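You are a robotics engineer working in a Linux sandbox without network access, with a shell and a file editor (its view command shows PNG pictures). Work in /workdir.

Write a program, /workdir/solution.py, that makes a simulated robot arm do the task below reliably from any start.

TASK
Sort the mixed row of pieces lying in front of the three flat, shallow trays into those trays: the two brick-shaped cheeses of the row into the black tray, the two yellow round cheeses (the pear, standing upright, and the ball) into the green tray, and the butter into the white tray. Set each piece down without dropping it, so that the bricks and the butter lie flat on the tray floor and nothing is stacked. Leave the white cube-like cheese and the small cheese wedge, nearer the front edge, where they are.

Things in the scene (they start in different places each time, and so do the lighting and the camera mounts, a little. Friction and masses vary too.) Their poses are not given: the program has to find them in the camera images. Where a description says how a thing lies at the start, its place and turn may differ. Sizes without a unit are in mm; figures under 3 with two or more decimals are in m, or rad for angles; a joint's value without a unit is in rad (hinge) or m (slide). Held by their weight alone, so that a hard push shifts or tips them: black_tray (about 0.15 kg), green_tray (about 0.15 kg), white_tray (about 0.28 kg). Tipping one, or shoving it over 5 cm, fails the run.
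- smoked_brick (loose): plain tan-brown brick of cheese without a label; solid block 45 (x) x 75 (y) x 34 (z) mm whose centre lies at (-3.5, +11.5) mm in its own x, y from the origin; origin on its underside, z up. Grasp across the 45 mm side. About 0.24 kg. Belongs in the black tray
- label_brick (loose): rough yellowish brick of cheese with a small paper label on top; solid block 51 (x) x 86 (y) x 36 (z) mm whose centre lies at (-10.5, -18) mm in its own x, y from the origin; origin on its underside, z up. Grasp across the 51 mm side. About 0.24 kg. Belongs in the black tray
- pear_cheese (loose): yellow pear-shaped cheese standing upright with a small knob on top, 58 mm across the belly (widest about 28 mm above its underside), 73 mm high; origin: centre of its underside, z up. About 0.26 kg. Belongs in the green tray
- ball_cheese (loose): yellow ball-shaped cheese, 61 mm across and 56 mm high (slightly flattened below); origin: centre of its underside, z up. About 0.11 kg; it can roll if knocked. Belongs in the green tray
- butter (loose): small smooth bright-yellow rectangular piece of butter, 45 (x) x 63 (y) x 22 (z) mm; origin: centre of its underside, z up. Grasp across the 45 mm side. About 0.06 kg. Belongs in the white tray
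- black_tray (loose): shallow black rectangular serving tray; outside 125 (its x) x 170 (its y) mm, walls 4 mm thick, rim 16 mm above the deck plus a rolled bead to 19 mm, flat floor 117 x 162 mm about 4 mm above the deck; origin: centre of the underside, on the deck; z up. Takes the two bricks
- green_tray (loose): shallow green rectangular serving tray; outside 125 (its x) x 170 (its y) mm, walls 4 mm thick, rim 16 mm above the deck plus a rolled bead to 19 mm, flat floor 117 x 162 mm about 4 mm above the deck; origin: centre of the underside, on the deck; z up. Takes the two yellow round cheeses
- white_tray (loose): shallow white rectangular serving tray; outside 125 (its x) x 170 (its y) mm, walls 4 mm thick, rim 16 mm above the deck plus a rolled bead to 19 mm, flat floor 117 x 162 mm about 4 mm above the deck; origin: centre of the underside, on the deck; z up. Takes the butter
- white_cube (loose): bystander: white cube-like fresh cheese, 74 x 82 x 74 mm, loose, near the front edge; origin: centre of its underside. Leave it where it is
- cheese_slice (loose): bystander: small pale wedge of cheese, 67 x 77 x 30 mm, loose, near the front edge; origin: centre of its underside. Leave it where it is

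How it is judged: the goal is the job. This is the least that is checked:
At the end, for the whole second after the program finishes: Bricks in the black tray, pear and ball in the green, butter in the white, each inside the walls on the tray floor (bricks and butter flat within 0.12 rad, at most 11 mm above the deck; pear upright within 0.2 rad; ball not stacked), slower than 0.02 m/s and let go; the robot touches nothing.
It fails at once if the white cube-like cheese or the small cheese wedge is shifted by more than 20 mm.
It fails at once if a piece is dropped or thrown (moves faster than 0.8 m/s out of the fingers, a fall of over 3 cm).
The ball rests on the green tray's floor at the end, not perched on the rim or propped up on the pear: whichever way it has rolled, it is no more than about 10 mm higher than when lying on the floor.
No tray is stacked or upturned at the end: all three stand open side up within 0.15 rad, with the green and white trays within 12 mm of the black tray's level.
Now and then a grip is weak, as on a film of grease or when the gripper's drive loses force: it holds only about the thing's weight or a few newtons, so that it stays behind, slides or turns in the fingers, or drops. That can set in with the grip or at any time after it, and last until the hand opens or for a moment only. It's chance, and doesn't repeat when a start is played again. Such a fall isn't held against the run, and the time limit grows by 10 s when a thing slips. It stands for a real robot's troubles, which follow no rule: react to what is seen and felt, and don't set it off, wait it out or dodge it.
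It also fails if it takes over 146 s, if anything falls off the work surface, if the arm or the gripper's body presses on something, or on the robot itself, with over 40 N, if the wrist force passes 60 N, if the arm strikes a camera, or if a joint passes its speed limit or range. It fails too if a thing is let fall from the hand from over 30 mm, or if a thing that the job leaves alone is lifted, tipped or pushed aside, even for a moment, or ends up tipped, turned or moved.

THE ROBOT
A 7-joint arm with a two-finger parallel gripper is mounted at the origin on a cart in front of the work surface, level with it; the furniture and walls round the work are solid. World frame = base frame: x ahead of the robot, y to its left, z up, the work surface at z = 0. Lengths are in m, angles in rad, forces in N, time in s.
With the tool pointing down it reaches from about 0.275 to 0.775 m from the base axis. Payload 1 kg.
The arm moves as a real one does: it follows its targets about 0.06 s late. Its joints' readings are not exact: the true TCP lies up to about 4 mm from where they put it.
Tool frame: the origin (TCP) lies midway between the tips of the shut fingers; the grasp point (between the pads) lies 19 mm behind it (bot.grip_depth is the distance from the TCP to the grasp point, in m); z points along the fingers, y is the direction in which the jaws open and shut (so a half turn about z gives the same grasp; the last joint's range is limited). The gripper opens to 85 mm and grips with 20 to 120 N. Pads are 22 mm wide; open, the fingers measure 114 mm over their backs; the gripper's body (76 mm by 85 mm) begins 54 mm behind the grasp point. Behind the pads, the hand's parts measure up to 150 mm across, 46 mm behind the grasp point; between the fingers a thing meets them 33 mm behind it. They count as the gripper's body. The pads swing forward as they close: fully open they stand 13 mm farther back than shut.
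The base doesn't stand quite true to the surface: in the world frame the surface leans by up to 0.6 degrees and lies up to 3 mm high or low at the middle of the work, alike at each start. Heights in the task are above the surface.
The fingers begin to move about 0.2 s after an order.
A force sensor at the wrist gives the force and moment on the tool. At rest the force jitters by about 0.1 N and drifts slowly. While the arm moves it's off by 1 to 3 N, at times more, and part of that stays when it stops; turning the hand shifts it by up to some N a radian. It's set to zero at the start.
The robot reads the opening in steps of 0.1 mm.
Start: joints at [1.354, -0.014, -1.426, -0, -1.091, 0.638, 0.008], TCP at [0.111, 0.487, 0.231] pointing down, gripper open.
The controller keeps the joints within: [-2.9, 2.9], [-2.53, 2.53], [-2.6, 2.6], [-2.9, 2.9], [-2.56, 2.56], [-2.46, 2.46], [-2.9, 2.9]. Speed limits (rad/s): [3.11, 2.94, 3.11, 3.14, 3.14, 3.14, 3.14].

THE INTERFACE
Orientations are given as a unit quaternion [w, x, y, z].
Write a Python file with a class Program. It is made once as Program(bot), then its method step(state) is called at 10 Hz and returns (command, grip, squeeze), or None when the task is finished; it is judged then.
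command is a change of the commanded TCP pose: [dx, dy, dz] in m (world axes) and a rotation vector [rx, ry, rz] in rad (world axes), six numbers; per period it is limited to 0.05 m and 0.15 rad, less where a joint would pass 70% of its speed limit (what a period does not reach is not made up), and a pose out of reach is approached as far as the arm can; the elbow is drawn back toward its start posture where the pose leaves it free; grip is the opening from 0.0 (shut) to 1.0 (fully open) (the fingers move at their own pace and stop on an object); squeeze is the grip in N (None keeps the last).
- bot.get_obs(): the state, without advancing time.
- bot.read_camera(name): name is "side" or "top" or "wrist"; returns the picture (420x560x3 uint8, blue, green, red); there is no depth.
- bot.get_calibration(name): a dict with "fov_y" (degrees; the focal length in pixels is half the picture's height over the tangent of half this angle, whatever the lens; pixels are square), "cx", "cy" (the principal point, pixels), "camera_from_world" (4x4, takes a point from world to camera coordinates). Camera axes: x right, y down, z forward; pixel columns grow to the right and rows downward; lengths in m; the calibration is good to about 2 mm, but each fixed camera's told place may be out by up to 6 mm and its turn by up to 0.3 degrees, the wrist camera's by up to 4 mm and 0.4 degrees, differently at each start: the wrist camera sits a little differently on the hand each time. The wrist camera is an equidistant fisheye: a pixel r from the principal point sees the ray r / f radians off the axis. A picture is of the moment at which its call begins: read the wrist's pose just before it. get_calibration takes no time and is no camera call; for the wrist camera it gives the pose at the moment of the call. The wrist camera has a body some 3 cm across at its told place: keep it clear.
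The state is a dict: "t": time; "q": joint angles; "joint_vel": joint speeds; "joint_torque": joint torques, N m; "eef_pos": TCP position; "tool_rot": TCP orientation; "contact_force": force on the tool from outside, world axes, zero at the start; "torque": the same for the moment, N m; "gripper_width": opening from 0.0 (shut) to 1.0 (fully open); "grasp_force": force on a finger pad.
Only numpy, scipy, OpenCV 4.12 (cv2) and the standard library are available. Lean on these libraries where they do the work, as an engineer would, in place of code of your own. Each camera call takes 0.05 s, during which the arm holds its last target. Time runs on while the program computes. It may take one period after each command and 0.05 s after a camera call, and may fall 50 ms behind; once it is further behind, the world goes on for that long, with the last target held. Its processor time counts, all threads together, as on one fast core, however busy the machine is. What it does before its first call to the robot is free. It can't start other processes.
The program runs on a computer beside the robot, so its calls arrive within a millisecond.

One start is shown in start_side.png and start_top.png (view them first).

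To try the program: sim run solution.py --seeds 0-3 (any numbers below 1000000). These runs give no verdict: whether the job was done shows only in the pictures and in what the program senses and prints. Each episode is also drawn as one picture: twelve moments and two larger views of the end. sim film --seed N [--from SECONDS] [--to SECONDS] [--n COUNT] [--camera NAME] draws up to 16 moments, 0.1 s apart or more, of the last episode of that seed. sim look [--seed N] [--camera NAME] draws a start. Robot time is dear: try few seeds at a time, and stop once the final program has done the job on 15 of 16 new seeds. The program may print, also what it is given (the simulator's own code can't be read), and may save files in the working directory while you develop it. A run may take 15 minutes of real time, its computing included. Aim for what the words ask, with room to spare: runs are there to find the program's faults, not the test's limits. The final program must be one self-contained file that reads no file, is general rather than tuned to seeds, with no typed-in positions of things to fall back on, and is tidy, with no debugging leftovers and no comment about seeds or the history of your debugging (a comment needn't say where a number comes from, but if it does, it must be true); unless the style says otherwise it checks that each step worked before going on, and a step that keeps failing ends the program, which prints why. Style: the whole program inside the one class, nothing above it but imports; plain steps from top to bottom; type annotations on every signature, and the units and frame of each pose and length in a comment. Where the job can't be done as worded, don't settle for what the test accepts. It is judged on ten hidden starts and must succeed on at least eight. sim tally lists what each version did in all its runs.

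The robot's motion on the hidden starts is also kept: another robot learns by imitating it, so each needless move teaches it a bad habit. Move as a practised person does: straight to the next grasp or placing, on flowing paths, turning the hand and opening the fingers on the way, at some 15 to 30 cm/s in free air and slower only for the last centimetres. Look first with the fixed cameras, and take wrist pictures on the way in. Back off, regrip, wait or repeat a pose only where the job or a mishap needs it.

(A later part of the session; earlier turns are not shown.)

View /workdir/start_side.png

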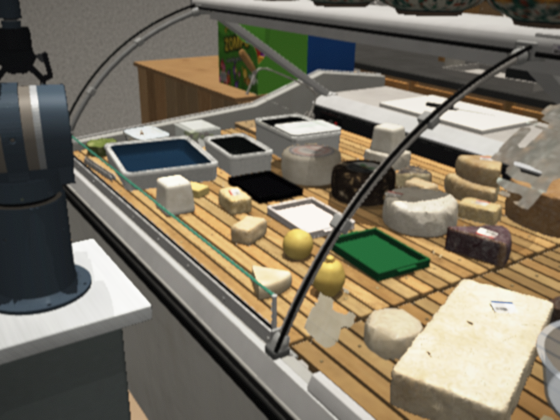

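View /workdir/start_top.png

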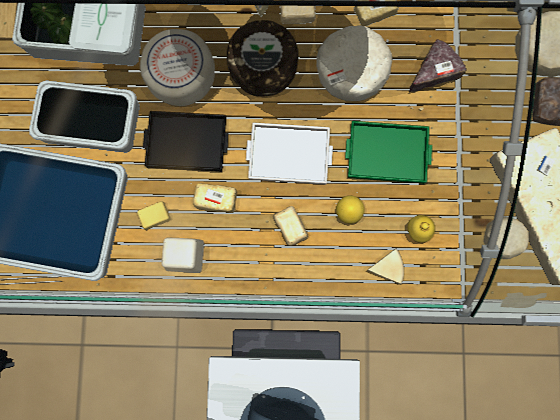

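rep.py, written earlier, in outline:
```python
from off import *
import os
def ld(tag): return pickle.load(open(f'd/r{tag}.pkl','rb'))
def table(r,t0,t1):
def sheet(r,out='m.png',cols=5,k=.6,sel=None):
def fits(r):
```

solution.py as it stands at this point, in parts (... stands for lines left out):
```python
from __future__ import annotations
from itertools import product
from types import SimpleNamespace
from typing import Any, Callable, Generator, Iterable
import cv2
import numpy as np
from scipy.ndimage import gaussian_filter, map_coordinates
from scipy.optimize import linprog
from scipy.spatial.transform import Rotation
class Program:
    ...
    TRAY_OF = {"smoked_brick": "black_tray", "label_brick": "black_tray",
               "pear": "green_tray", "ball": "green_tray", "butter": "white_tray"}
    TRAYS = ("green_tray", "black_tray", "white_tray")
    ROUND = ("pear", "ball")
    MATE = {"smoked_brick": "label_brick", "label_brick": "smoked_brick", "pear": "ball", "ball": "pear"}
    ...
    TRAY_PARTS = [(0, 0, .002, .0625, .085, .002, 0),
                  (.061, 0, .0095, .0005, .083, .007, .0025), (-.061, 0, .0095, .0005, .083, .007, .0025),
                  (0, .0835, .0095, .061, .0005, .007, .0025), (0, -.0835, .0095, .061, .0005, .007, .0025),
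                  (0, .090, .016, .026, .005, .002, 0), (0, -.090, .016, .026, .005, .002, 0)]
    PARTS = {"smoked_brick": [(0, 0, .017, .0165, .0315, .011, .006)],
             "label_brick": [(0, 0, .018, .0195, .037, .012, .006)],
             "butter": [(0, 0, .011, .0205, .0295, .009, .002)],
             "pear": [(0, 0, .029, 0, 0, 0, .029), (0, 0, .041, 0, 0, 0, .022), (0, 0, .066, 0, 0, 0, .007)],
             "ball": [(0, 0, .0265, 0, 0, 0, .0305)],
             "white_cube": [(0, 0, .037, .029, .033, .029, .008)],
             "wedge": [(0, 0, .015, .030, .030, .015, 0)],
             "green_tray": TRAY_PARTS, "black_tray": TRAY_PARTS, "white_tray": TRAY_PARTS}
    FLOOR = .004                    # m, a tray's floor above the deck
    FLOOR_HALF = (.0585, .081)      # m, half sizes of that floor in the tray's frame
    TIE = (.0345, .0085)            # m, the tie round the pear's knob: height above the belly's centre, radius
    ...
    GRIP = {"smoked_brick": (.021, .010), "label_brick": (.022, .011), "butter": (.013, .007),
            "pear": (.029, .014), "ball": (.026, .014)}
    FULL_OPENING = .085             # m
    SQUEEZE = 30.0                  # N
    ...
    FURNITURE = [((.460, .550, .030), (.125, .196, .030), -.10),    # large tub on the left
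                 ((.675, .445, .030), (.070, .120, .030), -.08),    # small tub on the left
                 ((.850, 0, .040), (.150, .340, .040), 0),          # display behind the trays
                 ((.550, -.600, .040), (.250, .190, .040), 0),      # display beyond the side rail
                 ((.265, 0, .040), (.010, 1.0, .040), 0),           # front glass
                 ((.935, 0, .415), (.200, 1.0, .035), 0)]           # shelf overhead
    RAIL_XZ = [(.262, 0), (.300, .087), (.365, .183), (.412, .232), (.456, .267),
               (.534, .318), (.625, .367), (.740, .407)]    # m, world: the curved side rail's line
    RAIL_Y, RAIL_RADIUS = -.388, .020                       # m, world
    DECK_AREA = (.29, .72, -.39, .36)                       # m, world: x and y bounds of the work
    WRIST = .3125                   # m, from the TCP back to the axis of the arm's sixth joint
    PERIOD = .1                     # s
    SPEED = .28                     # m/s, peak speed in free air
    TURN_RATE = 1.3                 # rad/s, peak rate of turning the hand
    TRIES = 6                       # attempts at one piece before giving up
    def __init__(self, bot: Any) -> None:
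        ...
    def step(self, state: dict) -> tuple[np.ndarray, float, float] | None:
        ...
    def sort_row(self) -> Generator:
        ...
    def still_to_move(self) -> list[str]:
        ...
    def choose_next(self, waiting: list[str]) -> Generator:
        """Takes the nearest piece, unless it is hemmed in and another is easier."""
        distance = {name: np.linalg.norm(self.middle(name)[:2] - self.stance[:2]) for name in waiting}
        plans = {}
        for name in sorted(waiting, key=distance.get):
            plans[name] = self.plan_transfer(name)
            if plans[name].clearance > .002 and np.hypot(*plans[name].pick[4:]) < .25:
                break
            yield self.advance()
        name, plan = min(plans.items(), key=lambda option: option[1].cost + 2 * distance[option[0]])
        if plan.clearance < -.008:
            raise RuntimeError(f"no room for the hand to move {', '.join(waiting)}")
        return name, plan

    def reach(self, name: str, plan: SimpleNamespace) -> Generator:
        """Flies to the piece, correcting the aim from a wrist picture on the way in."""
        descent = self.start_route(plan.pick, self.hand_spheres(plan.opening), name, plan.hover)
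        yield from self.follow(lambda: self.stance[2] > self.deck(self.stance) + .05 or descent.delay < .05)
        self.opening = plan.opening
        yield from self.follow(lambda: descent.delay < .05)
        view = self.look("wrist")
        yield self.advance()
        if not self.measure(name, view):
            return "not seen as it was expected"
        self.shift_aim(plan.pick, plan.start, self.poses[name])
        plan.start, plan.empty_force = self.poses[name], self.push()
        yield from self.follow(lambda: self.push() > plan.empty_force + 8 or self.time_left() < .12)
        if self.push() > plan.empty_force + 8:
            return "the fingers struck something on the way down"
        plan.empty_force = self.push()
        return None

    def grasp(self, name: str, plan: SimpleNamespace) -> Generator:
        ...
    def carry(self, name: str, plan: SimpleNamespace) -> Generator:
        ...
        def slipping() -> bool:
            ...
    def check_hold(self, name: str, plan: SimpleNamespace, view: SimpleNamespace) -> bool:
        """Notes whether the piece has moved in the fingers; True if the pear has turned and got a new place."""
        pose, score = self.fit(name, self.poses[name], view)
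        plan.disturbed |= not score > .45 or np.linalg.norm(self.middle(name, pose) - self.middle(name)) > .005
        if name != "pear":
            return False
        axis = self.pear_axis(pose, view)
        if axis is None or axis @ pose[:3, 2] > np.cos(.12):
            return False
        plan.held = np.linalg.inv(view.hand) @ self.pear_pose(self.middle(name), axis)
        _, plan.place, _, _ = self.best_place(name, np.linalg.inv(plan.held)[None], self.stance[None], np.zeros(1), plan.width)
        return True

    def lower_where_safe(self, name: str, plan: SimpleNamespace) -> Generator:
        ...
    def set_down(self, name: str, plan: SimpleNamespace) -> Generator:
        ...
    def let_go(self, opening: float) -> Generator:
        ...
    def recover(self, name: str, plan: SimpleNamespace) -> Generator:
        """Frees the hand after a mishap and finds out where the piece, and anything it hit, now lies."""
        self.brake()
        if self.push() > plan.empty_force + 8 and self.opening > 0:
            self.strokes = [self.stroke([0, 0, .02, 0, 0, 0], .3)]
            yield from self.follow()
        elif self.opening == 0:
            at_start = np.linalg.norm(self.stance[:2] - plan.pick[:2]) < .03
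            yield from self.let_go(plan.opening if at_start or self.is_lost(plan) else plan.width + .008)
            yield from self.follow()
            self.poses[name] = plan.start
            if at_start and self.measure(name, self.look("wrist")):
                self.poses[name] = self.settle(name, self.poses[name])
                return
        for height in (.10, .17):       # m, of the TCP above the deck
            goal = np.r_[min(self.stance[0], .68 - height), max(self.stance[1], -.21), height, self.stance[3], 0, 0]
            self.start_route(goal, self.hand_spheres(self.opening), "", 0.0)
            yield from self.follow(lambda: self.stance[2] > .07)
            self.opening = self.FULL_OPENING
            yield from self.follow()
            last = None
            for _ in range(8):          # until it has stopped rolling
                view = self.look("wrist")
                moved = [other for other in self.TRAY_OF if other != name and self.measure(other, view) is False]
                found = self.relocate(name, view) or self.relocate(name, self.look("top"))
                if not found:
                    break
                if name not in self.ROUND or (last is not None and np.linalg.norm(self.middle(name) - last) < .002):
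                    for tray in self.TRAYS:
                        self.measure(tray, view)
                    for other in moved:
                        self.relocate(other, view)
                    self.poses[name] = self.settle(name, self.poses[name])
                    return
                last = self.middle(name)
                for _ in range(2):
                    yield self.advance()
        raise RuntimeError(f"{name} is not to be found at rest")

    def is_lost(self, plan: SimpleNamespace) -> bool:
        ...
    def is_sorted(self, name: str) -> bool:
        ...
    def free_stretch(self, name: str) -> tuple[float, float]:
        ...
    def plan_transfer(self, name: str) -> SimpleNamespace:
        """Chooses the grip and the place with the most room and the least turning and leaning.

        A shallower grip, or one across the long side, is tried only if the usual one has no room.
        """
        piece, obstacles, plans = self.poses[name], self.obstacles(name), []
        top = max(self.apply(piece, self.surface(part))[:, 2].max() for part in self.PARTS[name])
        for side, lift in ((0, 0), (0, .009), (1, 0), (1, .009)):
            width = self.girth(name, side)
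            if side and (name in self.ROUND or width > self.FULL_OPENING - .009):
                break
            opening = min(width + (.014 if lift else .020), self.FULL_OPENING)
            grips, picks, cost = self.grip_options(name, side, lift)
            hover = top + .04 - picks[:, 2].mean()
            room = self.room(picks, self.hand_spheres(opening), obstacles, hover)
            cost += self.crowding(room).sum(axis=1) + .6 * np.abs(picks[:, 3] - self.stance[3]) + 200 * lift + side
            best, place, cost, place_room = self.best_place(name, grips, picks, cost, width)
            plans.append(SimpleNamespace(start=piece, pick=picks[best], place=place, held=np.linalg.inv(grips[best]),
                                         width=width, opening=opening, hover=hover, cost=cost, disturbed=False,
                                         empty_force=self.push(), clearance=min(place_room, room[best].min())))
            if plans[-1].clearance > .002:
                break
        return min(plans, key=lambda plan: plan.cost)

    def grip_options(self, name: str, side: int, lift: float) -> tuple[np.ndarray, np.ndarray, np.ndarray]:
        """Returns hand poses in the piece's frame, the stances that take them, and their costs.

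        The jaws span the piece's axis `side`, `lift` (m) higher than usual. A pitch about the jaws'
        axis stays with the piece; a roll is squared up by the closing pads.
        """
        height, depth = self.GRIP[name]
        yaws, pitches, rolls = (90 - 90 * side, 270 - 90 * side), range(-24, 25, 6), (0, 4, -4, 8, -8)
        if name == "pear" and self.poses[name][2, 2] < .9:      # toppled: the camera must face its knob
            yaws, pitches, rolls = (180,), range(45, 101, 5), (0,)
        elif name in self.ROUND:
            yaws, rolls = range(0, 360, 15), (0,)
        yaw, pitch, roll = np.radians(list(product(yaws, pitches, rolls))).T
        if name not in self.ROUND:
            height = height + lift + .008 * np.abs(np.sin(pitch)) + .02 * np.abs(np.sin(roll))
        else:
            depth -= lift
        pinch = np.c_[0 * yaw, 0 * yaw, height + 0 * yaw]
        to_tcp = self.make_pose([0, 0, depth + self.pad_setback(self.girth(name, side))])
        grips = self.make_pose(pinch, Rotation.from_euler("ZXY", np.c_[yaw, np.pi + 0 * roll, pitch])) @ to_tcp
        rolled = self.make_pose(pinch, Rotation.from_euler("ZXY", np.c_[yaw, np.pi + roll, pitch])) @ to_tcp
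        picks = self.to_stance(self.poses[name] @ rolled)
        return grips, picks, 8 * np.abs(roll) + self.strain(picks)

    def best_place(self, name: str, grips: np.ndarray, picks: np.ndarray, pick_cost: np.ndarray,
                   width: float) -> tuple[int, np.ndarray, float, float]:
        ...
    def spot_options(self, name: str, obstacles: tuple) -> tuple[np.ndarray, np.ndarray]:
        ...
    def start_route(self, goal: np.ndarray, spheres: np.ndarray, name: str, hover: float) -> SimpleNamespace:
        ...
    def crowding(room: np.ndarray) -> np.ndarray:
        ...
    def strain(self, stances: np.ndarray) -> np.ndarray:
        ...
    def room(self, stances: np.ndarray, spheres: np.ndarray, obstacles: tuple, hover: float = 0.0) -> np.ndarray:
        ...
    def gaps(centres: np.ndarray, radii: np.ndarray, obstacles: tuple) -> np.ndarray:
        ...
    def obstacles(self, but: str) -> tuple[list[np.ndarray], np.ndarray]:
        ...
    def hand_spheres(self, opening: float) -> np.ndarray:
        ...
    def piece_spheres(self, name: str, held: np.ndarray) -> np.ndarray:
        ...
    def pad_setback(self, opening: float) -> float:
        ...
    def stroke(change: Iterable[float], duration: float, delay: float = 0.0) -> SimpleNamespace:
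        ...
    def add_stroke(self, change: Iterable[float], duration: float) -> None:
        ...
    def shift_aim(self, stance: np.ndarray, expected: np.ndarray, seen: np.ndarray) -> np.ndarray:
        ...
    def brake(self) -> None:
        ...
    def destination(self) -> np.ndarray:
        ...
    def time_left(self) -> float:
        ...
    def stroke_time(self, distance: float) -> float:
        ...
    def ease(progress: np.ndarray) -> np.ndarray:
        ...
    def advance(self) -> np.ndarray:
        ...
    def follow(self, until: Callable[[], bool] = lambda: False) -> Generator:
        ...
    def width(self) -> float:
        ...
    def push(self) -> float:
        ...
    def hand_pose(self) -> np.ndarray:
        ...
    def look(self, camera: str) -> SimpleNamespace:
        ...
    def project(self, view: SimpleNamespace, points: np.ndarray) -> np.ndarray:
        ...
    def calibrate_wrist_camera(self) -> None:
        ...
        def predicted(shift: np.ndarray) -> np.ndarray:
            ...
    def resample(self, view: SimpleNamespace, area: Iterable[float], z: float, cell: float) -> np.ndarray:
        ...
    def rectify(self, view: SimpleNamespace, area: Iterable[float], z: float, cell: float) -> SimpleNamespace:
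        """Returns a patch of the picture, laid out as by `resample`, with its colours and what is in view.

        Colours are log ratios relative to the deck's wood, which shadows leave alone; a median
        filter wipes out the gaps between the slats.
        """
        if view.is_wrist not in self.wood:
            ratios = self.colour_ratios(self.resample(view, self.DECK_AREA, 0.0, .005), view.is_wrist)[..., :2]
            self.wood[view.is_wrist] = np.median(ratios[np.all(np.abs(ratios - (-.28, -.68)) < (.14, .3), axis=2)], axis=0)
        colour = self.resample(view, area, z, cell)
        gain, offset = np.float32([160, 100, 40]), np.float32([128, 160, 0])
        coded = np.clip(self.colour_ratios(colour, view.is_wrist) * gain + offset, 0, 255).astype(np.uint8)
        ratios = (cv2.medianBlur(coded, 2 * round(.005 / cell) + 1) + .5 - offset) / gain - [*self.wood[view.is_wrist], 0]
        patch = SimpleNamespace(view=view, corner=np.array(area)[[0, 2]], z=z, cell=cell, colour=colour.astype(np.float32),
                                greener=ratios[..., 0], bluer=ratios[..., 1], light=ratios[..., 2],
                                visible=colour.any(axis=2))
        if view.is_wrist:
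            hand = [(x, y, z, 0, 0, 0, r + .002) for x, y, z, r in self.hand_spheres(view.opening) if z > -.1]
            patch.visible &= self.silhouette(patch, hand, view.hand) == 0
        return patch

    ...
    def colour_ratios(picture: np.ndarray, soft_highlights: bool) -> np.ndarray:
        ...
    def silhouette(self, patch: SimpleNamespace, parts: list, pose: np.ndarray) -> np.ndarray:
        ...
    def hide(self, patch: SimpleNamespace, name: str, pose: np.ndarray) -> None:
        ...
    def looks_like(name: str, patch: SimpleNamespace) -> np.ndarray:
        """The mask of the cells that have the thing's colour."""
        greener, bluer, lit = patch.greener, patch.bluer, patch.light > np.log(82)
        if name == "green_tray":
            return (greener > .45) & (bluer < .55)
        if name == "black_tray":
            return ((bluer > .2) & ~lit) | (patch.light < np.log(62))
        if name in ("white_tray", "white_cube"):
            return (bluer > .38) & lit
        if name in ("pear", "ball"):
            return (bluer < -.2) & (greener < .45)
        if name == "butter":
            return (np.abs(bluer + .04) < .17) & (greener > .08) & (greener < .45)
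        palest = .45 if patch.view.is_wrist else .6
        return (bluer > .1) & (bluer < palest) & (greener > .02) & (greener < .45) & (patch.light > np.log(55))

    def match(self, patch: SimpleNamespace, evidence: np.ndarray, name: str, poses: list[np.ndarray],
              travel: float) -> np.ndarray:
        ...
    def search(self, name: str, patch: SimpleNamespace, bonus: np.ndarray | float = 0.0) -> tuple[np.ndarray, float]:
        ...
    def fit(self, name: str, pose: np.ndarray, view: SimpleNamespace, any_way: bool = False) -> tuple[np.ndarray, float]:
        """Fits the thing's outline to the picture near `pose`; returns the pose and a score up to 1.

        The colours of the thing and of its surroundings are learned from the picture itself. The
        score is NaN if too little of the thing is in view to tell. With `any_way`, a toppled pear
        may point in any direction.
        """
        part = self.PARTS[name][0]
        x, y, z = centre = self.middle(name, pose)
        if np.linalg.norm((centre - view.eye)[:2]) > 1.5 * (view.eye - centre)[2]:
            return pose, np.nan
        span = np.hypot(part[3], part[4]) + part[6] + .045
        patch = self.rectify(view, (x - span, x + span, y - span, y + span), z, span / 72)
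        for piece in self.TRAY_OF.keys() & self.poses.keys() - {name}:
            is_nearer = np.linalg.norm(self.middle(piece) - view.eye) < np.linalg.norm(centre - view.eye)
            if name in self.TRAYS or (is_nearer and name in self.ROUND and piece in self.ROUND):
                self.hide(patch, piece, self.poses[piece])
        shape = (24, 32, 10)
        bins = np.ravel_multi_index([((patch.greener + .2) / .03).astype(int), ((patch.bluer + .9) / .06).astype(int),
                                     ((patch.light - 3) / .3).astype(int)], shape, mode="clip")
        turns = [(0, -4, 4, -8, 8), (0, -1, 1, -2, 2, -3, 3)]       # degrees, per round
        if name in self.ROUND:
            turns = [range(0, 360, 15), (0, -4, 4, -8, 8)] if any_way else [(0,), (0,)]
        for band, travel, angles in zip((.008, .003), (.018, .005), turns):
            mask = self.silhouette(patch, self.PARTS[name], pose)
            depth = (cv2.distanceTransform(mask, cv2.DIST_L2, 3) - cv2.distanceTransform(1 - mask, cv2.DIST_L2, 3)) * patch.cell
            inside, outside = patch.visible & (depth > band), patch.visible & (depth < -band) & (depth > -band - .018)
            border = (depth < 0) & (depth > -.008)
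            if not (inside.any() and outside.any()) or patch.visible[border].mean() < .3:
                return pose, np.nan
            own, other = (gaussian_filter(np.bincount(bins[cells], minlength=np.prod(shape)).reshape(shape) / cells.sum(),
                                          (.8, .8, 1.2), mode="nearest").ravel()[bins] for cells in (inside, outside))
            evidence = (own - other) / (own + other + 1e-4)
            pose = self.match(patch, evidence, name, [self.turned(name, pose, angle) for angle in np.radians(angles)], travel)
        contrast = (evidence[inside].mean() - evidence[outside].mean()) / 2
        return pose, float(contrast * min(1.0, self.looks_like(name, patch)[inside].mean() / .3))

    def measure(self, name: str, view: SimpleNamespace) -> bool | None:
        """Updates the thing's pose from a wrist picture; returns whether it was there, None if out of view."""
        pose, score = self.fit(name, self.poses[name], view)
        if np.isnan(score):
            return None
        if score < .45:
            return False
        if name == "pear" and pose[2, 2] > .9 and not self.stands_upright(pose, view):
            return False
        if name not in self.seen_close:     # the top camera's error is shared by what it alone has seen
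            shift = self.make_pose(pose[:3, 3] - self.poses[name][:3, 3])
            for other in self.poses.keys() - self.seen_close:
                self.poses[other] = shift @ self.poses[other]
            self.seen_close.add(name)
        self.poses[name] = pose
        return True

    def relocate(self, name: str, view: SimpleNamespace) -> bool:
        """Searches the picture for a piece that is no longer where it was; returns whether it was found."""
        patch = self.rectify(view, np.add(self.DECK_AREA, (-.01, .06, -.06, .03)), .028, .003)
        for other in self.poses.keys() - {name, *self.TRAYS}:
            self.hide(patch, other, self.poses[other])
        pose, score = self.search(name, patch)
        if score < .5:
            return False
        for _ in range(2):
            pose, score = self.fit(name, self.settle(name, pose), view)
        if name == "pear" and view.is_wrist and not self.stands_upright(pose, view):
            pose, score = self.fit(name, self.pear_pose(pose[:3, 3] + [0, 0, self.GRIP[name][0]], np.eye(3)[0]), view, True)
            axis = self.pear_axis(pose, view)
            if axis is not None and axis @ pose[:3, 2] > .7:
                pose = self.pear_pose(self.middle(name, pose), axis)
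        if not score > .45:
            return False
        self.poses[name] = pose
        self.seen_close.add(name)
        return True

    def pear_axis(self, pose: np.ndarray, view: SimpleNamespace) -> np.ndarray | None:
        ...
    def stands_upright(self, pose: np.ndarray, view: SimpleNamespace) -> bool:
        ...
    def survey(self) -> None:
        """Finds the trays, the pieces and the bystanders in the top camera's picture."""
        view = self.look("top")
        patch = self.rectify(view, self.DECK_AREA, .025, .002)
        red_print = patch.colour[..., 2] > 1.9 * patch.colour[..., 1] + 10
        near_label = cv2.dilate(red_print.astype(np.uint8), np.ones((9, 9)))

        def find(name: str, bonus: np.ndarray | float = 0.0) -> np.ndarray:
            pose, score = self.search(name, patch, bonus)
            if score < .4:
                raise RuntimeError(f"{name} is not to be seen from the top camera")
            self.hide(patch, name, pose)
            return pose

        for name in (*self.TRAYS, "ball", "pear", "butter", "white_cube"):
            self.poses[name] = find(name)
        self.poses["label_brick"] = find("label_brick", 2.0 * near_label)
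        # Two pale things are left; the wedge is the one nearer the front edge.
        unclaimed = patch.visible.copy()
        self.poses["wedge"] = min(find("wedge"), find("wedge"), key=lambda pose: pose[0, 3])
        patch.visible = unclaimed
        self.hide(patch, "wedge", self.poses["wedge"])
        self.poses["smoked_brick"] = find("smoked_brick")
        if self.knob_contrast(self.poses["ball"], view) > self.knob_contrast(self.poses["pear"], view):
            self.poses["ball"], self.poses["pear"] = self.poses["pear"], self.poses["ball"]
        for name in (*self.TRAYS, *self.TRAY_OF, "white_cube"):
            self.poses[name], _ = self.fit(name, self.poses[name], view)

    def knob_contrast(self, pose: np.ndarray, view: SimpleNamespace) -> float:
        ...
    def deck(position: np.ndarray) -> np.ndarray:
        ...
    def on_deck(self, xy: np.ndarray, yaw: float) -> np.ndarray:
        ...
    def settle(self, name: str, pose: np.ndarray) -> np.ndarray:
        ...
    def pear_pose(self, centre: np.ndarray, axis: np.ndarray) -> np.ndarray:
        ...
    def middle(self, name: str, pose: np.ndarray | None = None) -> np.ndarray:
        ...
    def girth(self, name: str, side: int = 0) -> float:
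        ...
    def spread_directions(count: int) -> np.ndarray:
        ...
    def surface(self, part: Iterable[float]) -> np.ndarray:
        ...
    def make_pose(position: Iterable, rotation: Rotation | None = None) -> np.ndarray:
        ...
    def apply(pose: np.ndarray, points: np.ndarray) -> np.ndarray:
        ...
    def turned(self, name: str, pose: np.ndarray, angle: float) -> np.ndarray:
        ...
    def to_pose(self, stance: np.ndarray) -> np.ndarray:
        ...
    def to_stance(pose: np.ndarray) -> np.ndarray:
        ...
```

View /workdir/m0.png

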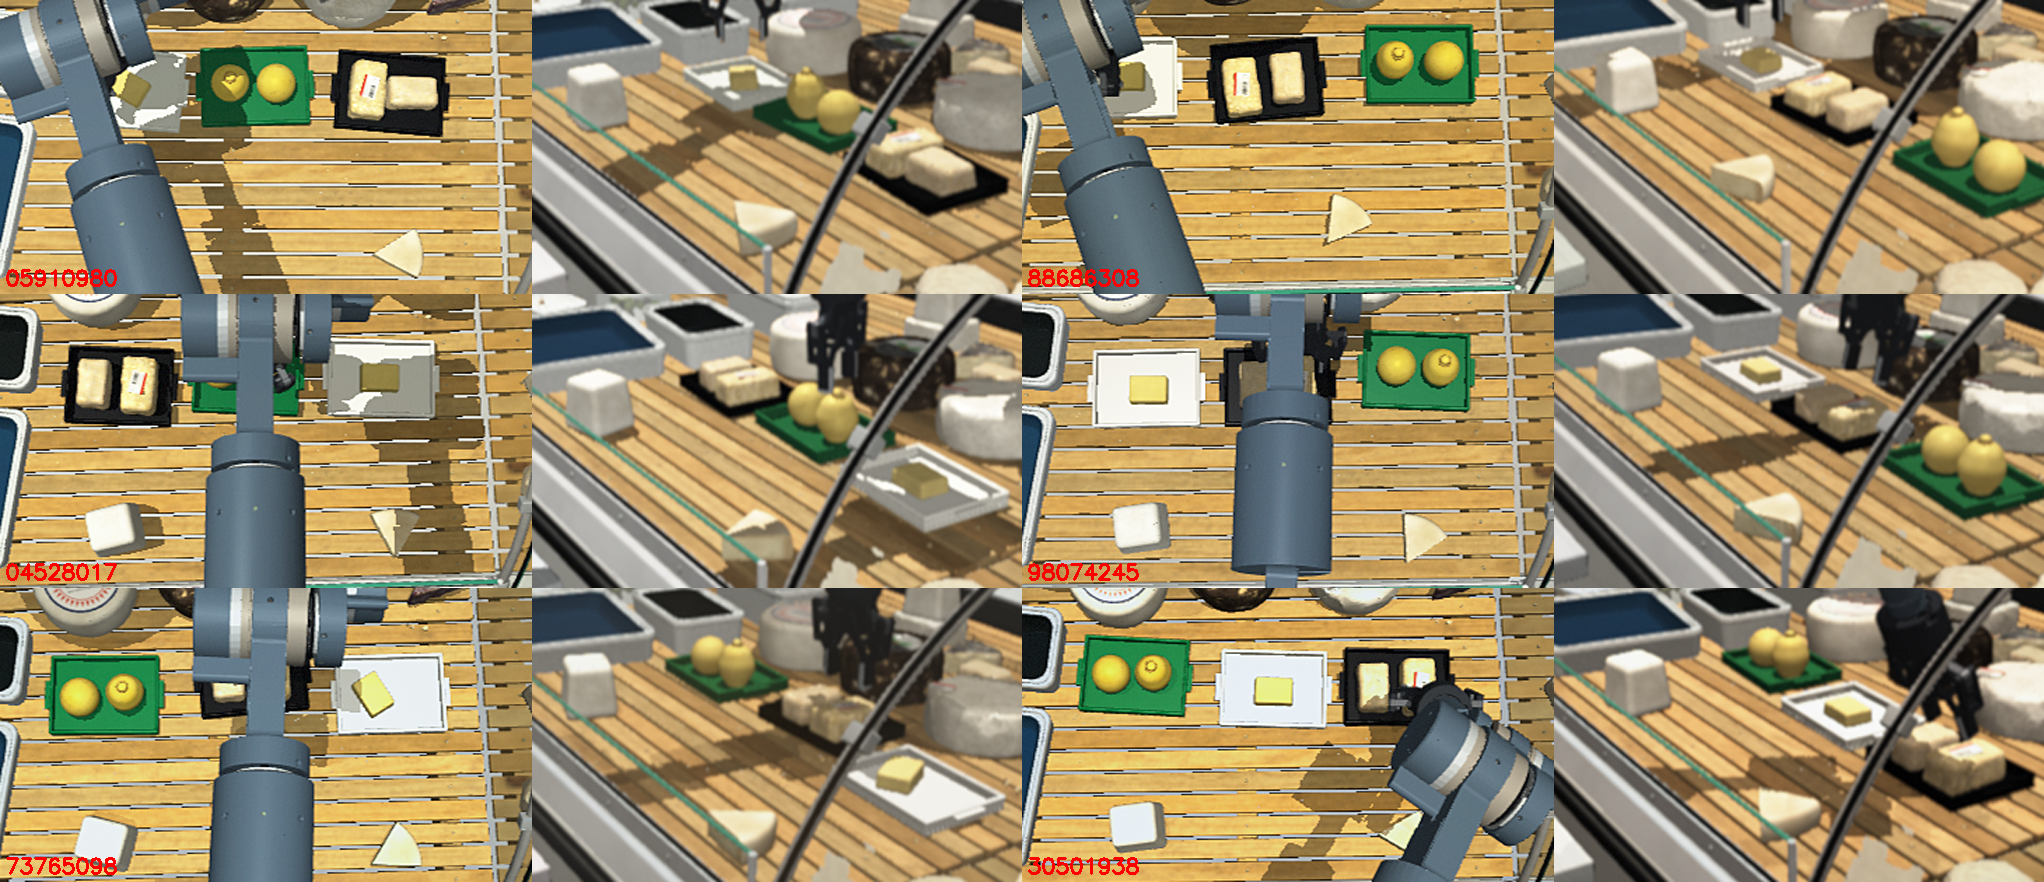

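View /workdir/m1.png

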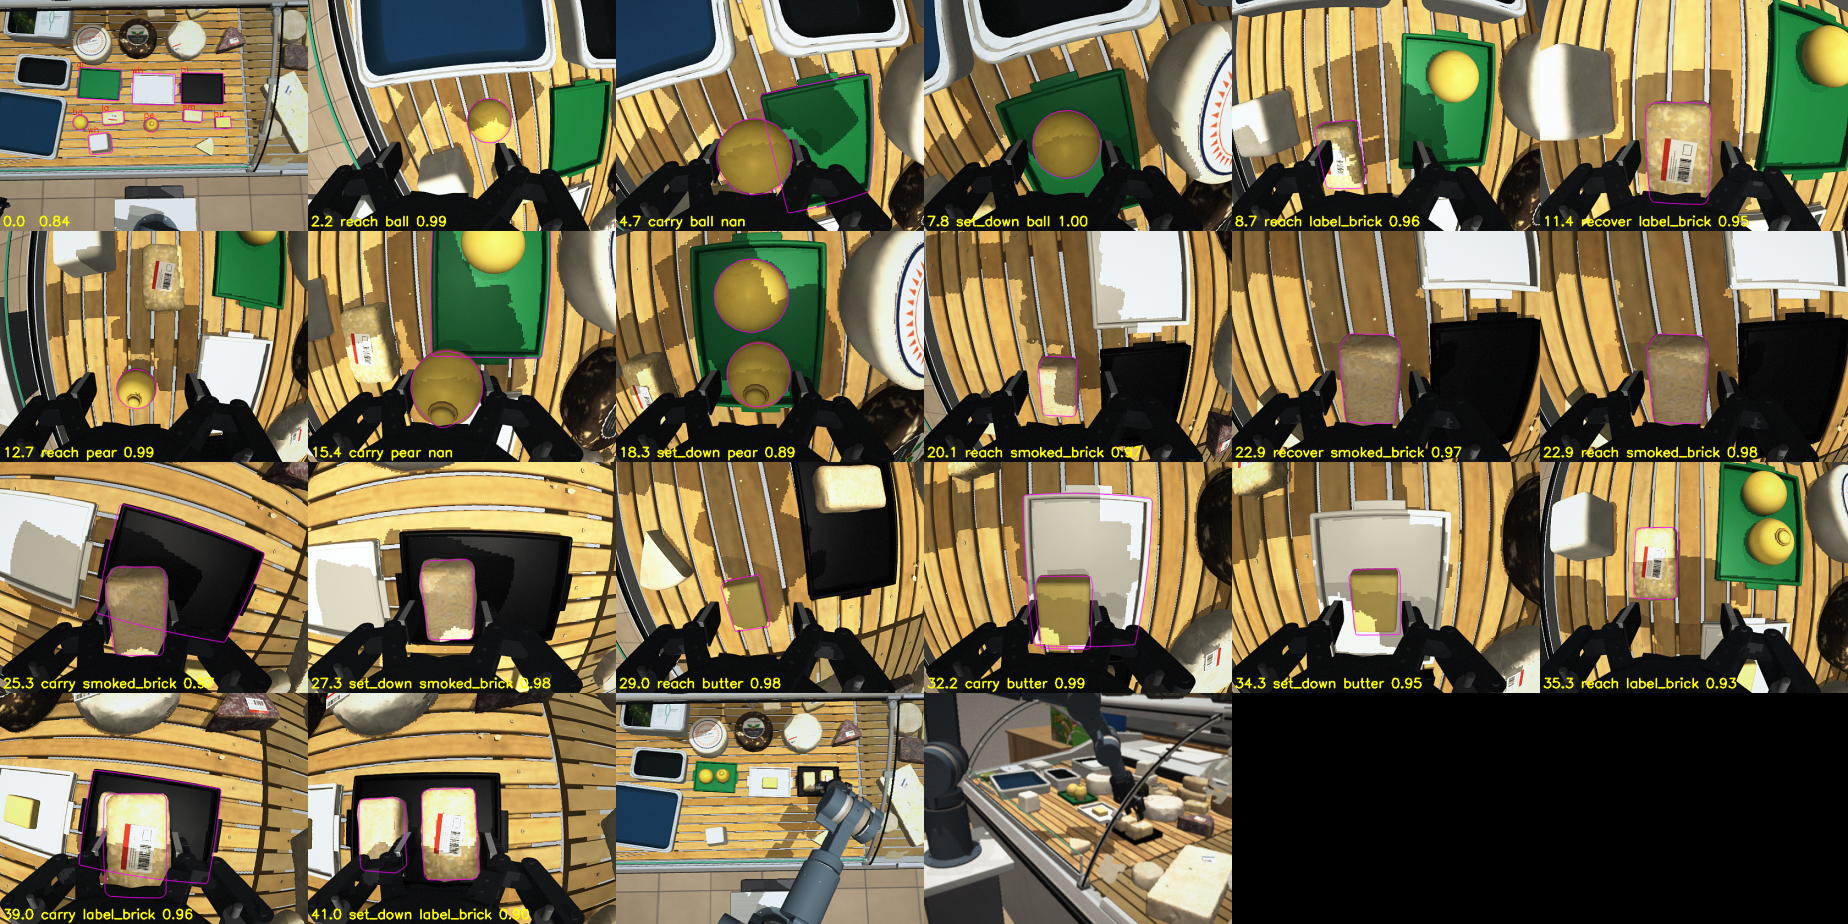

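```bash
cd /workdir; python3 - <<'E'
from rep import *
ims=[]
def show(tag,t):
    r=ld(tag); p=Program(None)
    n,p0,i,(p1,sc),ph=[f for f in r['F'] if abs(r['V'][f[2]].t-t)<.051][0]; v=r['V'][i]; p.poses={n:p1}; ims.append(cv2.resize(draw(p,v)[120:400,120:440],None,fx=1.6,fy=1.6))
show('88686308',2.3); show('05910980',2.3); show('73765098',22.2); show('73765098',24.9); show('04528017',16.2)
D=load(); im,cal=tops()[11]; p=Program(Bot(D[11])); p.survey(); ims.append(draw(p,p.look('top'),k=4)[650:1098,450:962])
cv2.imwrite('m.png',np.vstack([np.hstack(ims[:3]),np.hstack(ims[3:])]))
table(ld('73765098'),23,26.5)
E
```

View /workdir/m.png

```text
23.03 reach smoked_b [ 469.5 -292.4   18.5] [ 469.6 -293.3   11.8] F [ 0.7  1.1 -0.1] M [ 0.08 -0.   -0.02] w 65.0 gf 0.0 cpu 0.000
23.13 grasp smoked_b [ 469.4 -292.5   13.5] [ 469.6 -293.3   11.4] F [ 0.5  0.9 -0.1] M [ 0.09  0.01 -0.01] w 65.0 gf 0.0 cpu 0.001
23.23 grasp smoked_b [ 469.3 -292.6   11.6] [ 469.6 -293.3   11.4] F [ 0.6  0.9 -0.1] M [ 0.09  0.01 -0.01] w 65.0 gf 0.0 cpu 0.000
23.33 grasp smoked_b [ 469.5 -292.8   11.6] [ 469.6 -293.3   11.4] F [0.9 0.7 0.3] M [ 0.08  0.01 -0.01] w 65.0 gf 0.0 cpu 0.000
23.43 grasp smoked_b [ 469.6 -292.8   11.6] [ 469.6 -293.3   11.4] F [0.4 0.7 0.1] M [ 0.09  0.   -0.01] w 52.0 gf 0.0 cpu 0.001
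23.53 grasp smoked_b [ 469.9 -293.1   11.8] [ 469.6 -293.3   11.4] F [-1.3  3.1 12.1] M [ 0.33  0.16 -0.02] w 44.9 gf 33.9 cpu 0.000
23.63 carry smoked_b [ 469.9 -293.1   11.8] [ 469.6 -293.3   15.4] F [-0.9  2.4 11. ] M [ 0.25  0.18 -0.02] w 44.9 gf 33.7 cpu 0.013
23.73 carry smoked_b [ 469.9 -293.1   11.7] [ 469.6 -293.3   25.6] F [1.2 0.8 1.7] M [ 0.12 -0.16 -0.  ] w 44.9 gf 32.6 cpu 0.001
23.83 carry smoked_b [ 467.7 -292.    13.9] [ 469.6 -293.3   33. ] F [ 1.4  0.6 -1.4] M [ 0.11 -0.08 -0.01] w 45.2 gf 12.9 cpu 0.010
23.93 carry smoked_b [ 466.4 -291.7   24. ] [ 469.6 -293.3   32.5] F [-0.1  0.2 -1.6] M [ 0.09  0.09 -0.02] w 45.2 gf 9.1 cpu 0.000
24.03 carry smoked_b [ 470.1 -293.8   33.5] [ 469.6 -293.3   26.3] F [1.2 0.9 0.6] M [ 0.08  0.01 -0.01] w 44.9 gf 7.5 cpu 0.000
24.13 carry smoked_b [ 470.7 -294.1   34.3] [ 469.6 -293.3   19.9] F [1.5 0.7 1.4] M [ 0.07 -0.14  0.01] w 44.2 gf 12.3 cpu 0.000
24.23 carry smoked_b [ 472.  -294.7   30.7] [ 469.6 -293.3   14.5] F [-0.6  0.4  3.2] M [-0.02  0.26 -0.03] w 44.3 gf 26.2 cpu 0.000
24.33 carry smoked_b [ 472.1 -294.5   22.3] [ 469.6 -293.3   11.6] F [1.8 1.2 1.1] M [ 0.12 -0.22  0.01] w 45.1 gf 12.9 cpu 0.000
24.43 carry smoked_b [ 470.1 -293.2   14.8] [ 469.6 -293.3   11.4] F [2.1 0.8 0.4] M [ 0.13 -0.26  0.01] w 45.2 gf 12.5 cpu 0.000
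24.53 recover smoked [ 469.4 -292.8   11.8] [ 469.6 -293.3   11.8] F [1.4 0.9 0.9] M [ 0.14 -0.27  0.01] w 45.2 gf 12.4 cpu 0.001
24.63 recover smoked [ 469.4 -292.8   11.8] [ 469.6 -293.3   11.8] F [1.  1.1 0.2] M [ 0.18 -0.17  0.01] w 45.2 gf 12.3 cpu 0.000
24.73 recover smoked [ 469.4 -292.8   11.7] [ 469.6 -293.3   11.8] F [1.2 1.1 0.4] M [ 0.19 -0.15  0.02] w 45.2 gf 12.3 cpu 0.000
24.83 recover smoked [ 469.3 -292.8   11.7] [ 469.6 -293.3   11.8] F [0.7 0.8 0. ] M [ 0.09 -0.01 -0.01] w 58.3 gf 0.0 cpu 0.000
24.93 reach smoked_b [ 469.3 -292.8   11.7] [ 469.9 -293.    11.7] F [ 0.6  0.8 -0.1] M [ 0.08 -0.01 -0.  ] w 65.0 gf 0.0 cpu 0.076
25.13 reach smoked_b [ 469.3 -292.8   11.7] [ 471.1 -291.8   11.6] F [1.  1.  0.1] M [ 0.09 -0.   -0.01] w 65.0 gf 0.0 cpu 0.024
25.23 reach smoked_b [ 468.4 -292.6   11. ] [ 471.3 -291.6   11.6] F [0.9 1.1 0.5] M [ 0.07  0.01 -0.01] w 65.0 gf 0.0 cpu 0.000
25.33 grasp smoked_b [ 468.9 -291.8   10.3] [ 471.4 -291.5   11.6] F [ 1.1  0.7 -0.4] M [ 0.08 -0.03 -0.01] w 65.0 gf 0.0 cpu 0.000
25.43 grasp smoked_b [ 469.4 -291.6   10.6] [ 471.4 -291.5   11.6] F [ 0.6  0.6 -0.1] M [ 0.08 -0.01 -0.01] w 65.0 gf 0.0 cpu 0.000
25.53 grasp smoked_b [ 470.1 -291.7   11.4] [ 471.4 -291.5   11.6] F [ 0.6  0.3 -0.3] M [ 0.08 -0.02 -0.01] w 65.0 gf 0.0 cpu 0.002
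25.63 grasp smoked_b [ 470.7 -291.5   11.9] [ 471.4 -291.5   11.6] F [-4.   1.4  2.1] M [ 0.11  0.58 -0.05] w 52.0 gf 1.0 cpu 0.000
25.73 grasp smoked_b [ 471.2 -291.6   12.5] [ 471.4 -291.5   11.6] F [ 0.1  0.7 -1.3] M [ 0.11  0.02 -0.01] w 47.2 gf 29.2 cpu 0.000
25.83 carry smoked_b [ 471.2 -291.5   12.4] [ 471.4 -291.5   15.6] F [-0.1  0.6  4.8] M [-0.02  0.09 -0.04] w 47.2 gf 29.5 cpu 0.016
25.93 carry smoked_b [ 471.2 -291.3   12.5] [ 471.4 -291.5   25.7] F [ 0.6  0.6 -2.2] M [ 0.13 -0.02 -0.01] w 44.8 gf 40.5 cpu 0.000
26.03 carry smoked_b [ 469.5 -290.5   15.3] [ 471.4 -291.5   39.3] F [ 1.   0.7 -3. ] M [ 0.15  0.01 -0.01] w 44.8 gf 40.5 cpu 0.000
26.13 carry smoked_b [ 468.9 -290.5   27.4] [ 472.1 -290.1   53.6] F [-0.1  1.4 -2.7] M [ 0.14 -0.   -0.01] w 44.8 gf 40.5 cpu 0.000
26.23 carry smoked_b [ 471.  -291.5   45. ] [ 475.2 -284.    65.9] F [ 0.4  1.  -1.9] M [ 0.11 -0.02 -0.01] w 44.8 gf 40.5 cpu 0.000
26.33 carry smoked_b [ 473.7 -289.6   61.4] [ 480.5 -273.5   73.5] F [-0.9 -0.2 -2.5] M [ 0.05  0.   -0.01] w 44.8 gf 40.5 cpu 0.000
26.43 carry smoked_b [ 478.5 -281.    72.5] [ 487.7 -259.2   74.7] F [ 0.4  0.6 -1. ] M [ 0.09 -0.01 -0.01] w 44.8 gf 40.5 cpu 0.000
```

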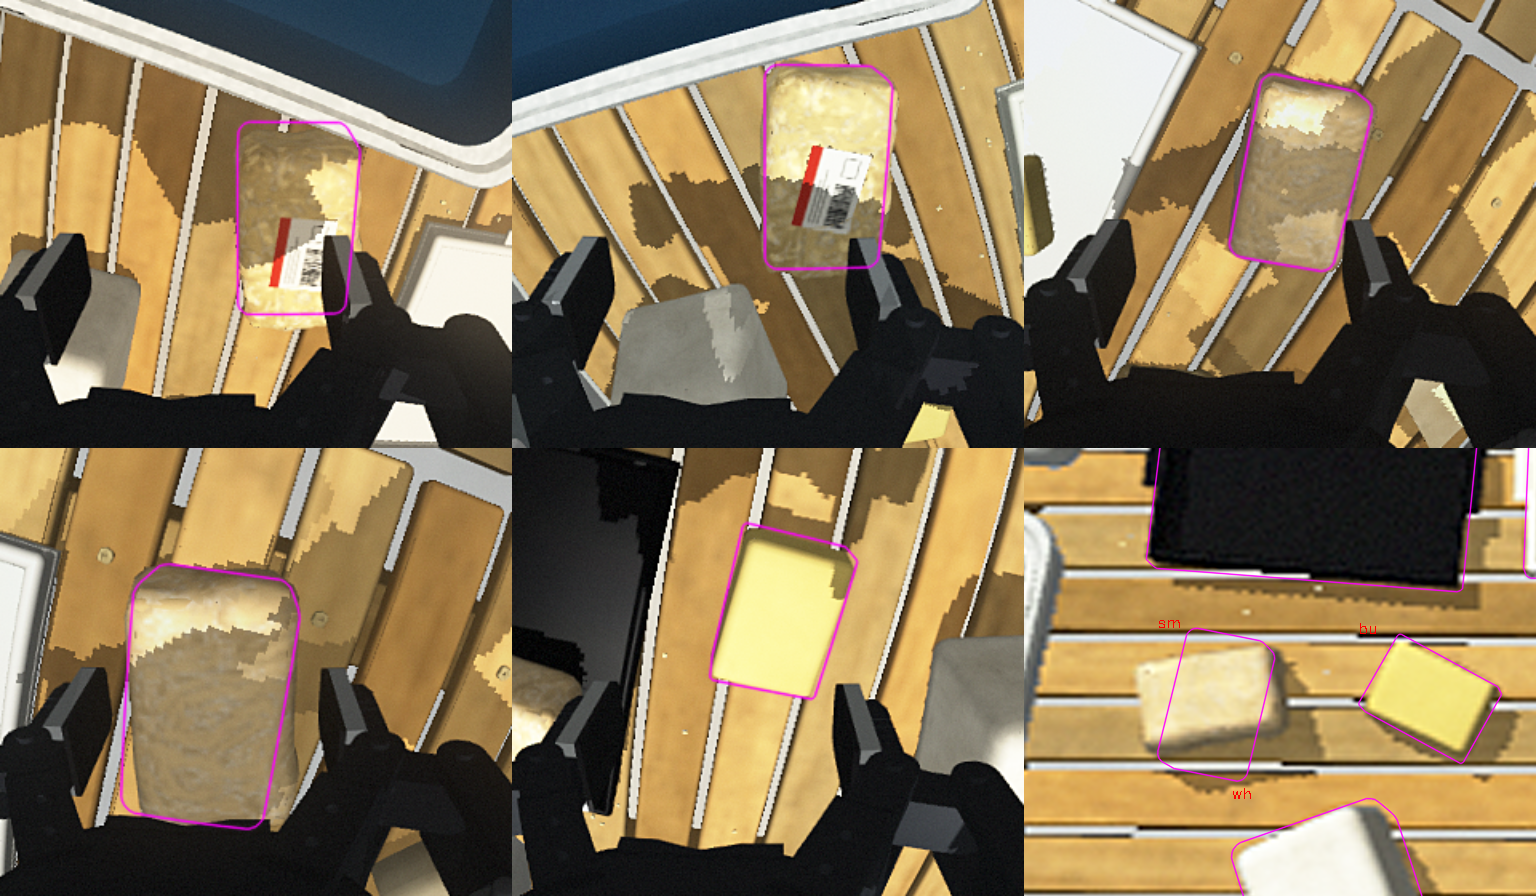

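```bash
cd /workdir; python3 - <<'E'
s=open('solution.py').read()
def rep(a,b):
    global s
    assert s.count(a)==1,a
    s=s.replace(a,b)
rep('''            patch.visible &= self.silhouette(patch, hand, view.hand) == 0
''','''            drab = ((patch.bluer > .4) & (patch.light < np.log(150))) | (patch.light < np.log(45))
            patch.visible &= (self.silhouette(patch, hand, view.hand) & cv2.dilate(drab.astype(np.uint8), np.ones((5, 5)))) == 0
''')
rep('''        if name in self.ROUND:
            turns = [range(0, 360, 15), (0, -4, 4, -8, 8)] if any_way else [(0,), (0,)]
''','''        if any_way:
            turns = [range(0, 360 if name == "pear" else 180, 12), (0, -4, 4, -8, 8), turns[1]]
        elif name in self.ROUND:
            turns = [(0,), (0,)]
''')
rep("zip((.008, .003), (.018, .005), turns)","zip((.008, .003, .003), (.018, .005, .005), turns)")
rep("With `any_way`, a toppled pear\n        may point in any direction.","With `any_way`, its turn about\n        the vertical is taken as unknown.")
rep("patch.visible[border].mean() < .3","patch.visible[border].mean() < .25")
rep("self.poses[name], _ = self.fit(name, self.poses[name], view)","self.poses[name], _ = self.fit(name, self.poses[name], view, name in self.BLOCKS)")
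rep('''    ROUND = (''','''    BLOCKS = ("smoked_brick", "label_brick", "butter")
    ROUND = (''')
rep('''        for _ in range(2):
            pose, score = self.fit(name, self.settle(name, pose), view)''','''        for any_way in (name in self.BLOCKS, False):
            pose, score = self.fit(name, self.settle(name, pose), view, any_way)''')
s=s.replace("score > .45","score > self.GOOD_FIT").replace("score < .45","score < self.GOOD_FIT")
rep("    TRIES = ","    GOOD_FIT = .5                   # least score of an outline that is believed\n    TRIES = ")
rep("return (bluer > .1) & (bluer < palest)",'return (bluer > (.1 if name == "label_brick" else .14)) & (bluer < palest)')
rep("if plans[name].clearance > .002 and np.hypot(*plans[name].pick[4:]) < .25:","""is_easy = plans[name].pick_room > .002 and np.hypot(*plans[name].pick[4:]) < .25
            if plans[name].clearance > -.003 and (is_easy or distance[name] < .04):""")
rep("""                break
            yield self.advance()
        name, plan = min""","""                return name, plans[name]
            yield self.advance()
        name, plan = min""")
rep("empty_force=self.push(), clearance=min(place_room, room[best].min())))","empty_force=self.push(), pick_room=room[best].min(),\n                                         clearance=min(place_room, room[best].min())))")
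rep('''        if name != "pear":
            return False
''','''        if name in self.BLOCKS and not plan.disturbed:      # the pads centre it only across the jaws
            along = (pose[:3, 3] - self.poses[name][:3, 3]) @ view.hand[:3, 0]
            offset = self.make_pose(along * self.to_pose(plan.place)[:3, 0])
            plan.held = self.make_pose([along, 0, 0]) @ plan.held
            plan.place = self.shift_aim(plan.place, offset, np.eye(4))
        if name != "pear":
            return False
''')
rep("self.middle(name, pose) - self.middle(name)) > .005","self.middle(name, pose) - self.middle(name)) > .006")
open('solution.py','w').write(s)
E
OMP_NUM_THREADS=1 python3 off.py | tail -64 | awk -F'[' '{n=split($3,a,/[] ]+/); m=9; for(i=1;i<=n;i++) if(a[i]!=""&&a[i]<m) m=a[i]; if(m<.76) print}'
cat > refit.py <<'E'
from rep import *
A={}
for t in sys.argv[1:]:
    r=ld(t); p=Program(None); p.rectify([v for v in r['V'] if v.is_wrist][0],(.4,.5,0,.1),0,.002)
    for n,p0,i,(p1,sc),ph in r['F']:
        v=r['V'][i]
        if not v.is_wrist: continue
        p.poses=dict(v.poses)
        held=ph.split()[1]
        if ph.startswith('carry'): p.poses[held]=[f[1] for f in r['F'] if f[2]==i and f[0]==held][0]
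        q,s=p.fit(n,p0,v); d=v.hand[:3,:3].T@(q-p0)[:3,3]*1e3
        A.setdefault((ph[:5],n if n==held else 'tray' if 'tray' in n else 'mate'),[]).append([d[0],d[1],np.degrees(np.arctan2(*(q@np.linalg.inv(p0))[[1,0],0])),s])
np.set_printoptions(precision=2)
for k,a in sorted(A.items()):
    a=np.array(a); print(k,len(a),'mean',np.nanmean(a,0),'sd',np.nanstd(a,0),'max',abs(a[:,:3]).max(0),'min score %.2f'%np.nanmin(a[:,3]),'nan',np.isnan(a[:,3]).sum())
E
python3 refit.py 05910980 88686308 04528017 98074245 73765098 30501938
cat > drop.txt <<'E'
B2=Program
class Program(B2):
    def step(s,st):
        if not hasattr(s,'todo'): s.todo=None; s.op=0
        r=super().step(st)
        if r is None: return r
        if s.todo is None:
            g=np.random.default_rng(int(abs(s.V[0].eye.sum())*1e6)+SALT)
            s.todo={n:g.uniform(.15,.95) for n in WHO(g)}; print('drops',s.todo)
        if s.ph.startswith('carry'):
            n=s.ph.split()[1]; plan=s.E[-1][3][0]
            f=np.linalg.norm(s.stance[:2]+.25*s.velocity[:2]-plan.pick[:2])/np.linalg.norm(plan.place[:2]-plan.pick[:2])
            if n in s.todo and f>s.todo[n]: del s.todo[n]; s.op=2; s.w=plan.width+.006; print('%.1f forced drop'%st['t'],n)
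        if s.op: s.op-=1; return r[0],s.w/.085,r[2]
        return r
E
(cat solution.py wrap.txt; echo "SALT=0; WHO=lambda g:['pear',g.choice(['smoked_brick','label_brick']),g.choice(['ball','butter'])]"; cat drop.txt) > dev.py; sim run dev.py --seeds 6-9 | grep -v drawn
```

```text
37 0.54 [1.41 1.4  1.32 1.39 1.44 1.42 1.33 1.55 1.02 1.   1.21] [0.99 0.98 0.96 0.74 0.87 0.99 1.   0.97 0.94] [0.078 0.001]
('carry', 'ball') 6 mean [ 0.05  0.3  -0.    0.97] sd [0.58 0.3  0.   0.04] max [0.93 0.81 0.  ] min score 0.89 nan 0
('carry', 'butter') 6 mean [-0.28  0.1   0.17  0.98] sd [2.51 1.16 3.34 0.  ] max [3.85 1.72 6.  ] min score 0.98 nan 0
('carry', 'label_brick') 6 mean [-0.64 -0.91 -0.67  0.92] sd [1.38 0.83 1.8  0.05] max [3.6  2.06 4.  ] min score 0.82 nan 0
('carry', 'pear') 6 mean [-0.62  0.02  0.    0.93] sd [0.62 0.23 0.   0.06] max [1.75 0.43 0.  ] min score 0.85 nan 0
('carry', 'smoked_brick') 6 mean [-0.23 -0.92 -1.5   0.95] sd [0.62 0.48 1.61 0.05] max [1.22 1.42 4.  ] min score 0.85 nan 0
('carry', 'tray') 30 mean [-0.93 -0.44 -0.    0.97] sd [1.77 2.32 0.68 0.02] max [4.35 7.66 3.  ] min score 0.92 nan 0
('reach', 'ball') 6 mean [1.08 1.7  0.   0.99] sd [2.24 2.47 0.   0.  ] max [3.61 6.55 0.  ] min score 0.99 nan 0
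('reach', 'butter') 6 mean [-0.11  1.5   0.    0.86] sd [2.01 2.03 2.45 0.21] max [3.51 4.84 4.  ] min score 0.40 nan 0
('reach', 'label_brick') 7 mean [-0.78  1.5   0.    0.86] sd [2.6  1.91 1.77 0.11] max [6.22 4.21 3.  ] min score 0.67 nan 0
('reach', 'pear') 7 mean [-1.61  0.32  0.    1.  ] sd [1.21 1.97 0.   0.  ] max [4.18 3.14 0.  ] min score 0.99 nan 0
('reach', 'smoked_brick') 8 mean [1.28 0.43 1.25 0.95] sd [1.89 1.21 2.63 0.03] max [4.12 2.44 7.  ] min score 0.90 nan 0
('recov', 'label_brick') 1 mean [-1.52 -0.32 -0.    0.94] sd [0. 0. 0. 0.] max [1.52 0.32 0.  ] min score 0.94 nan 0
('recov', 'pear') 1 mean [-0.56 -1.99  0.    1.  ] sd [0. 0. 0. 0.] max [0.56 1.99 0.  ] min score 1.00 nan 0
('recov', 'smoked_brick') 2 mean [-0.72  0.26 -0.5   0.95] sd [0.67 0.11 0.5  0.01] max [1.38 0.37 1.  ] min score 0.94 nan 0
('set_d', 'ball') 6 mean [-0.06  0.1   0.    1.  ] sd [0.32 0.34 0.   0.  ] max [0.5  0.55 0.  ] min score 0.99 nan 0
('set_d', 'butter') 6 mean [0.53 0.53 2.33 0.98] sd [0.98 0.44 2.13 0.01] max [2.15 1.03 5.  ] min score 0.95 nan 0
('set_d', 'label_brick') 6 mean [-2.69  0.23  0.17  0.95] sd [1.75 0.4  1.77 0.02] max [6.21 0.7  3.  ] min score 0.91 nan 0
('set_d', 'mate') 12 mean [-0.01 -0.46 -0.42  0.88] sd [0.68 1.26 1.26 0.05] max [1.33 2.63 4.  ] min score 0.80 nan 2
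('set_d', 'pear') 6 mean [-1.3  -0.28  0.    0.95] sd [1.15 0.46 0.   0.09] max [3.78 0.83 0.  ] min score 0.75 nan 0
('set_d', 'smoked_brick') 6 mean [-0.52 -0.14  0.33  0.94] sd [0.87 0.68 1.25 0.07] max [2.09 0.95 2.  ] min score 0.78 nan 0
seed 6: ran (39.5 s, 0.85 s of it while the program computed)
  peaks (forces smoothed over 0.04 s; joint_speed as a share of its limit): {'wrist_N': 51.45, 'joint_speed': 0.43}
  printed:
    drops {'pear': 0.3326296433853394, np.str_('label_brick'): 0.5360520869234509, np.str_('ball'): 0.38758018813952033}
    4.5 forced drop ball
    5.0 s, ball: slipped out of the fingers
    15.0 forced drop label_brick
    15.6 s, label_brick: slipped out of the fingers
    30.2 forced drop pear
    30.7 s, pear: slipped out of the fingers
    Stopped at 38.0 s: no room for the hand to move pear
    tag 44609993
seed 7: stopped at 33.67 s: the force at the wrist passed 60 N (33.67 s, 0.73 s of it while the program computed)
  peaks (forces smoothed over 0.04 s; joint_speed as a share of its limit): {'wrist_N': 61.42, 'joint_speed': 0.49}
  printed:
    drops {'pear': 0.41501762965410216, np.str_('smoked_brick'): 0.5423412011558272, np.str_('ball'): 0.35616801988894253}
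    4.7 forced drop ball
    5.2 s, ball: slipped out of the fingers
    29.6 forced drop smoked_brick
    30.1 s, smoked_brick: slipped out of the fingers
    32.8 s, smoked_brick: the fingers closed to 59 mm
seed 8: ran (40.68 s, 0.78 s of it while the program computed)
  peaks (forces smoothed over 0.04 s; joint_speed as a share of its limit): {'wrist_N': 56.46, 'joint_speed': 0.49}
  printed:
    drops {'pear': 0.8508977686917145, np.str_('smoked_brick'): 0.19165168077731032, np.str_('ball'): 0.37551529868428}
    5.0 forced drop ball
    5.5 s, ball: slipped out of the fingers
    21.6 forced drop pear
    22.1 s, pear: slipped out of the fingers
    32.4 forced drop smoked_brick
    32.9 s, smoked_brick: slipped out of the fingers
    Stopped at 39.2 s: no room for the hand to move pear
    tag 47285382
seed 9: ran (43.29 s, 0.99 s of it while the program computed)
  peaks (forces smoothed over 0.04 s; joint_speed as a share of its limit): {'wrist_N': 26.51, 'joint_speed': 0.54}
  printed:
    drops {'pear': 0.16870863124572244, np.str_('smoked_brick'): 0.24093975742535745, np.str_('butter'): 0.7067384162479746}
    4.8 forced drop smoked_brick
    5.3 s, smoked_brick: slipped out of the fingers
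    20.8 forced drop pear
    21.3 s, pear: slipped out of the fingers
    28.0 forced drop butter
    28.5 s, butter: slipped out of the fingers
    Stopped at 41.8 s: no room for the hand to move pear
    tag 26113211
4 run
```

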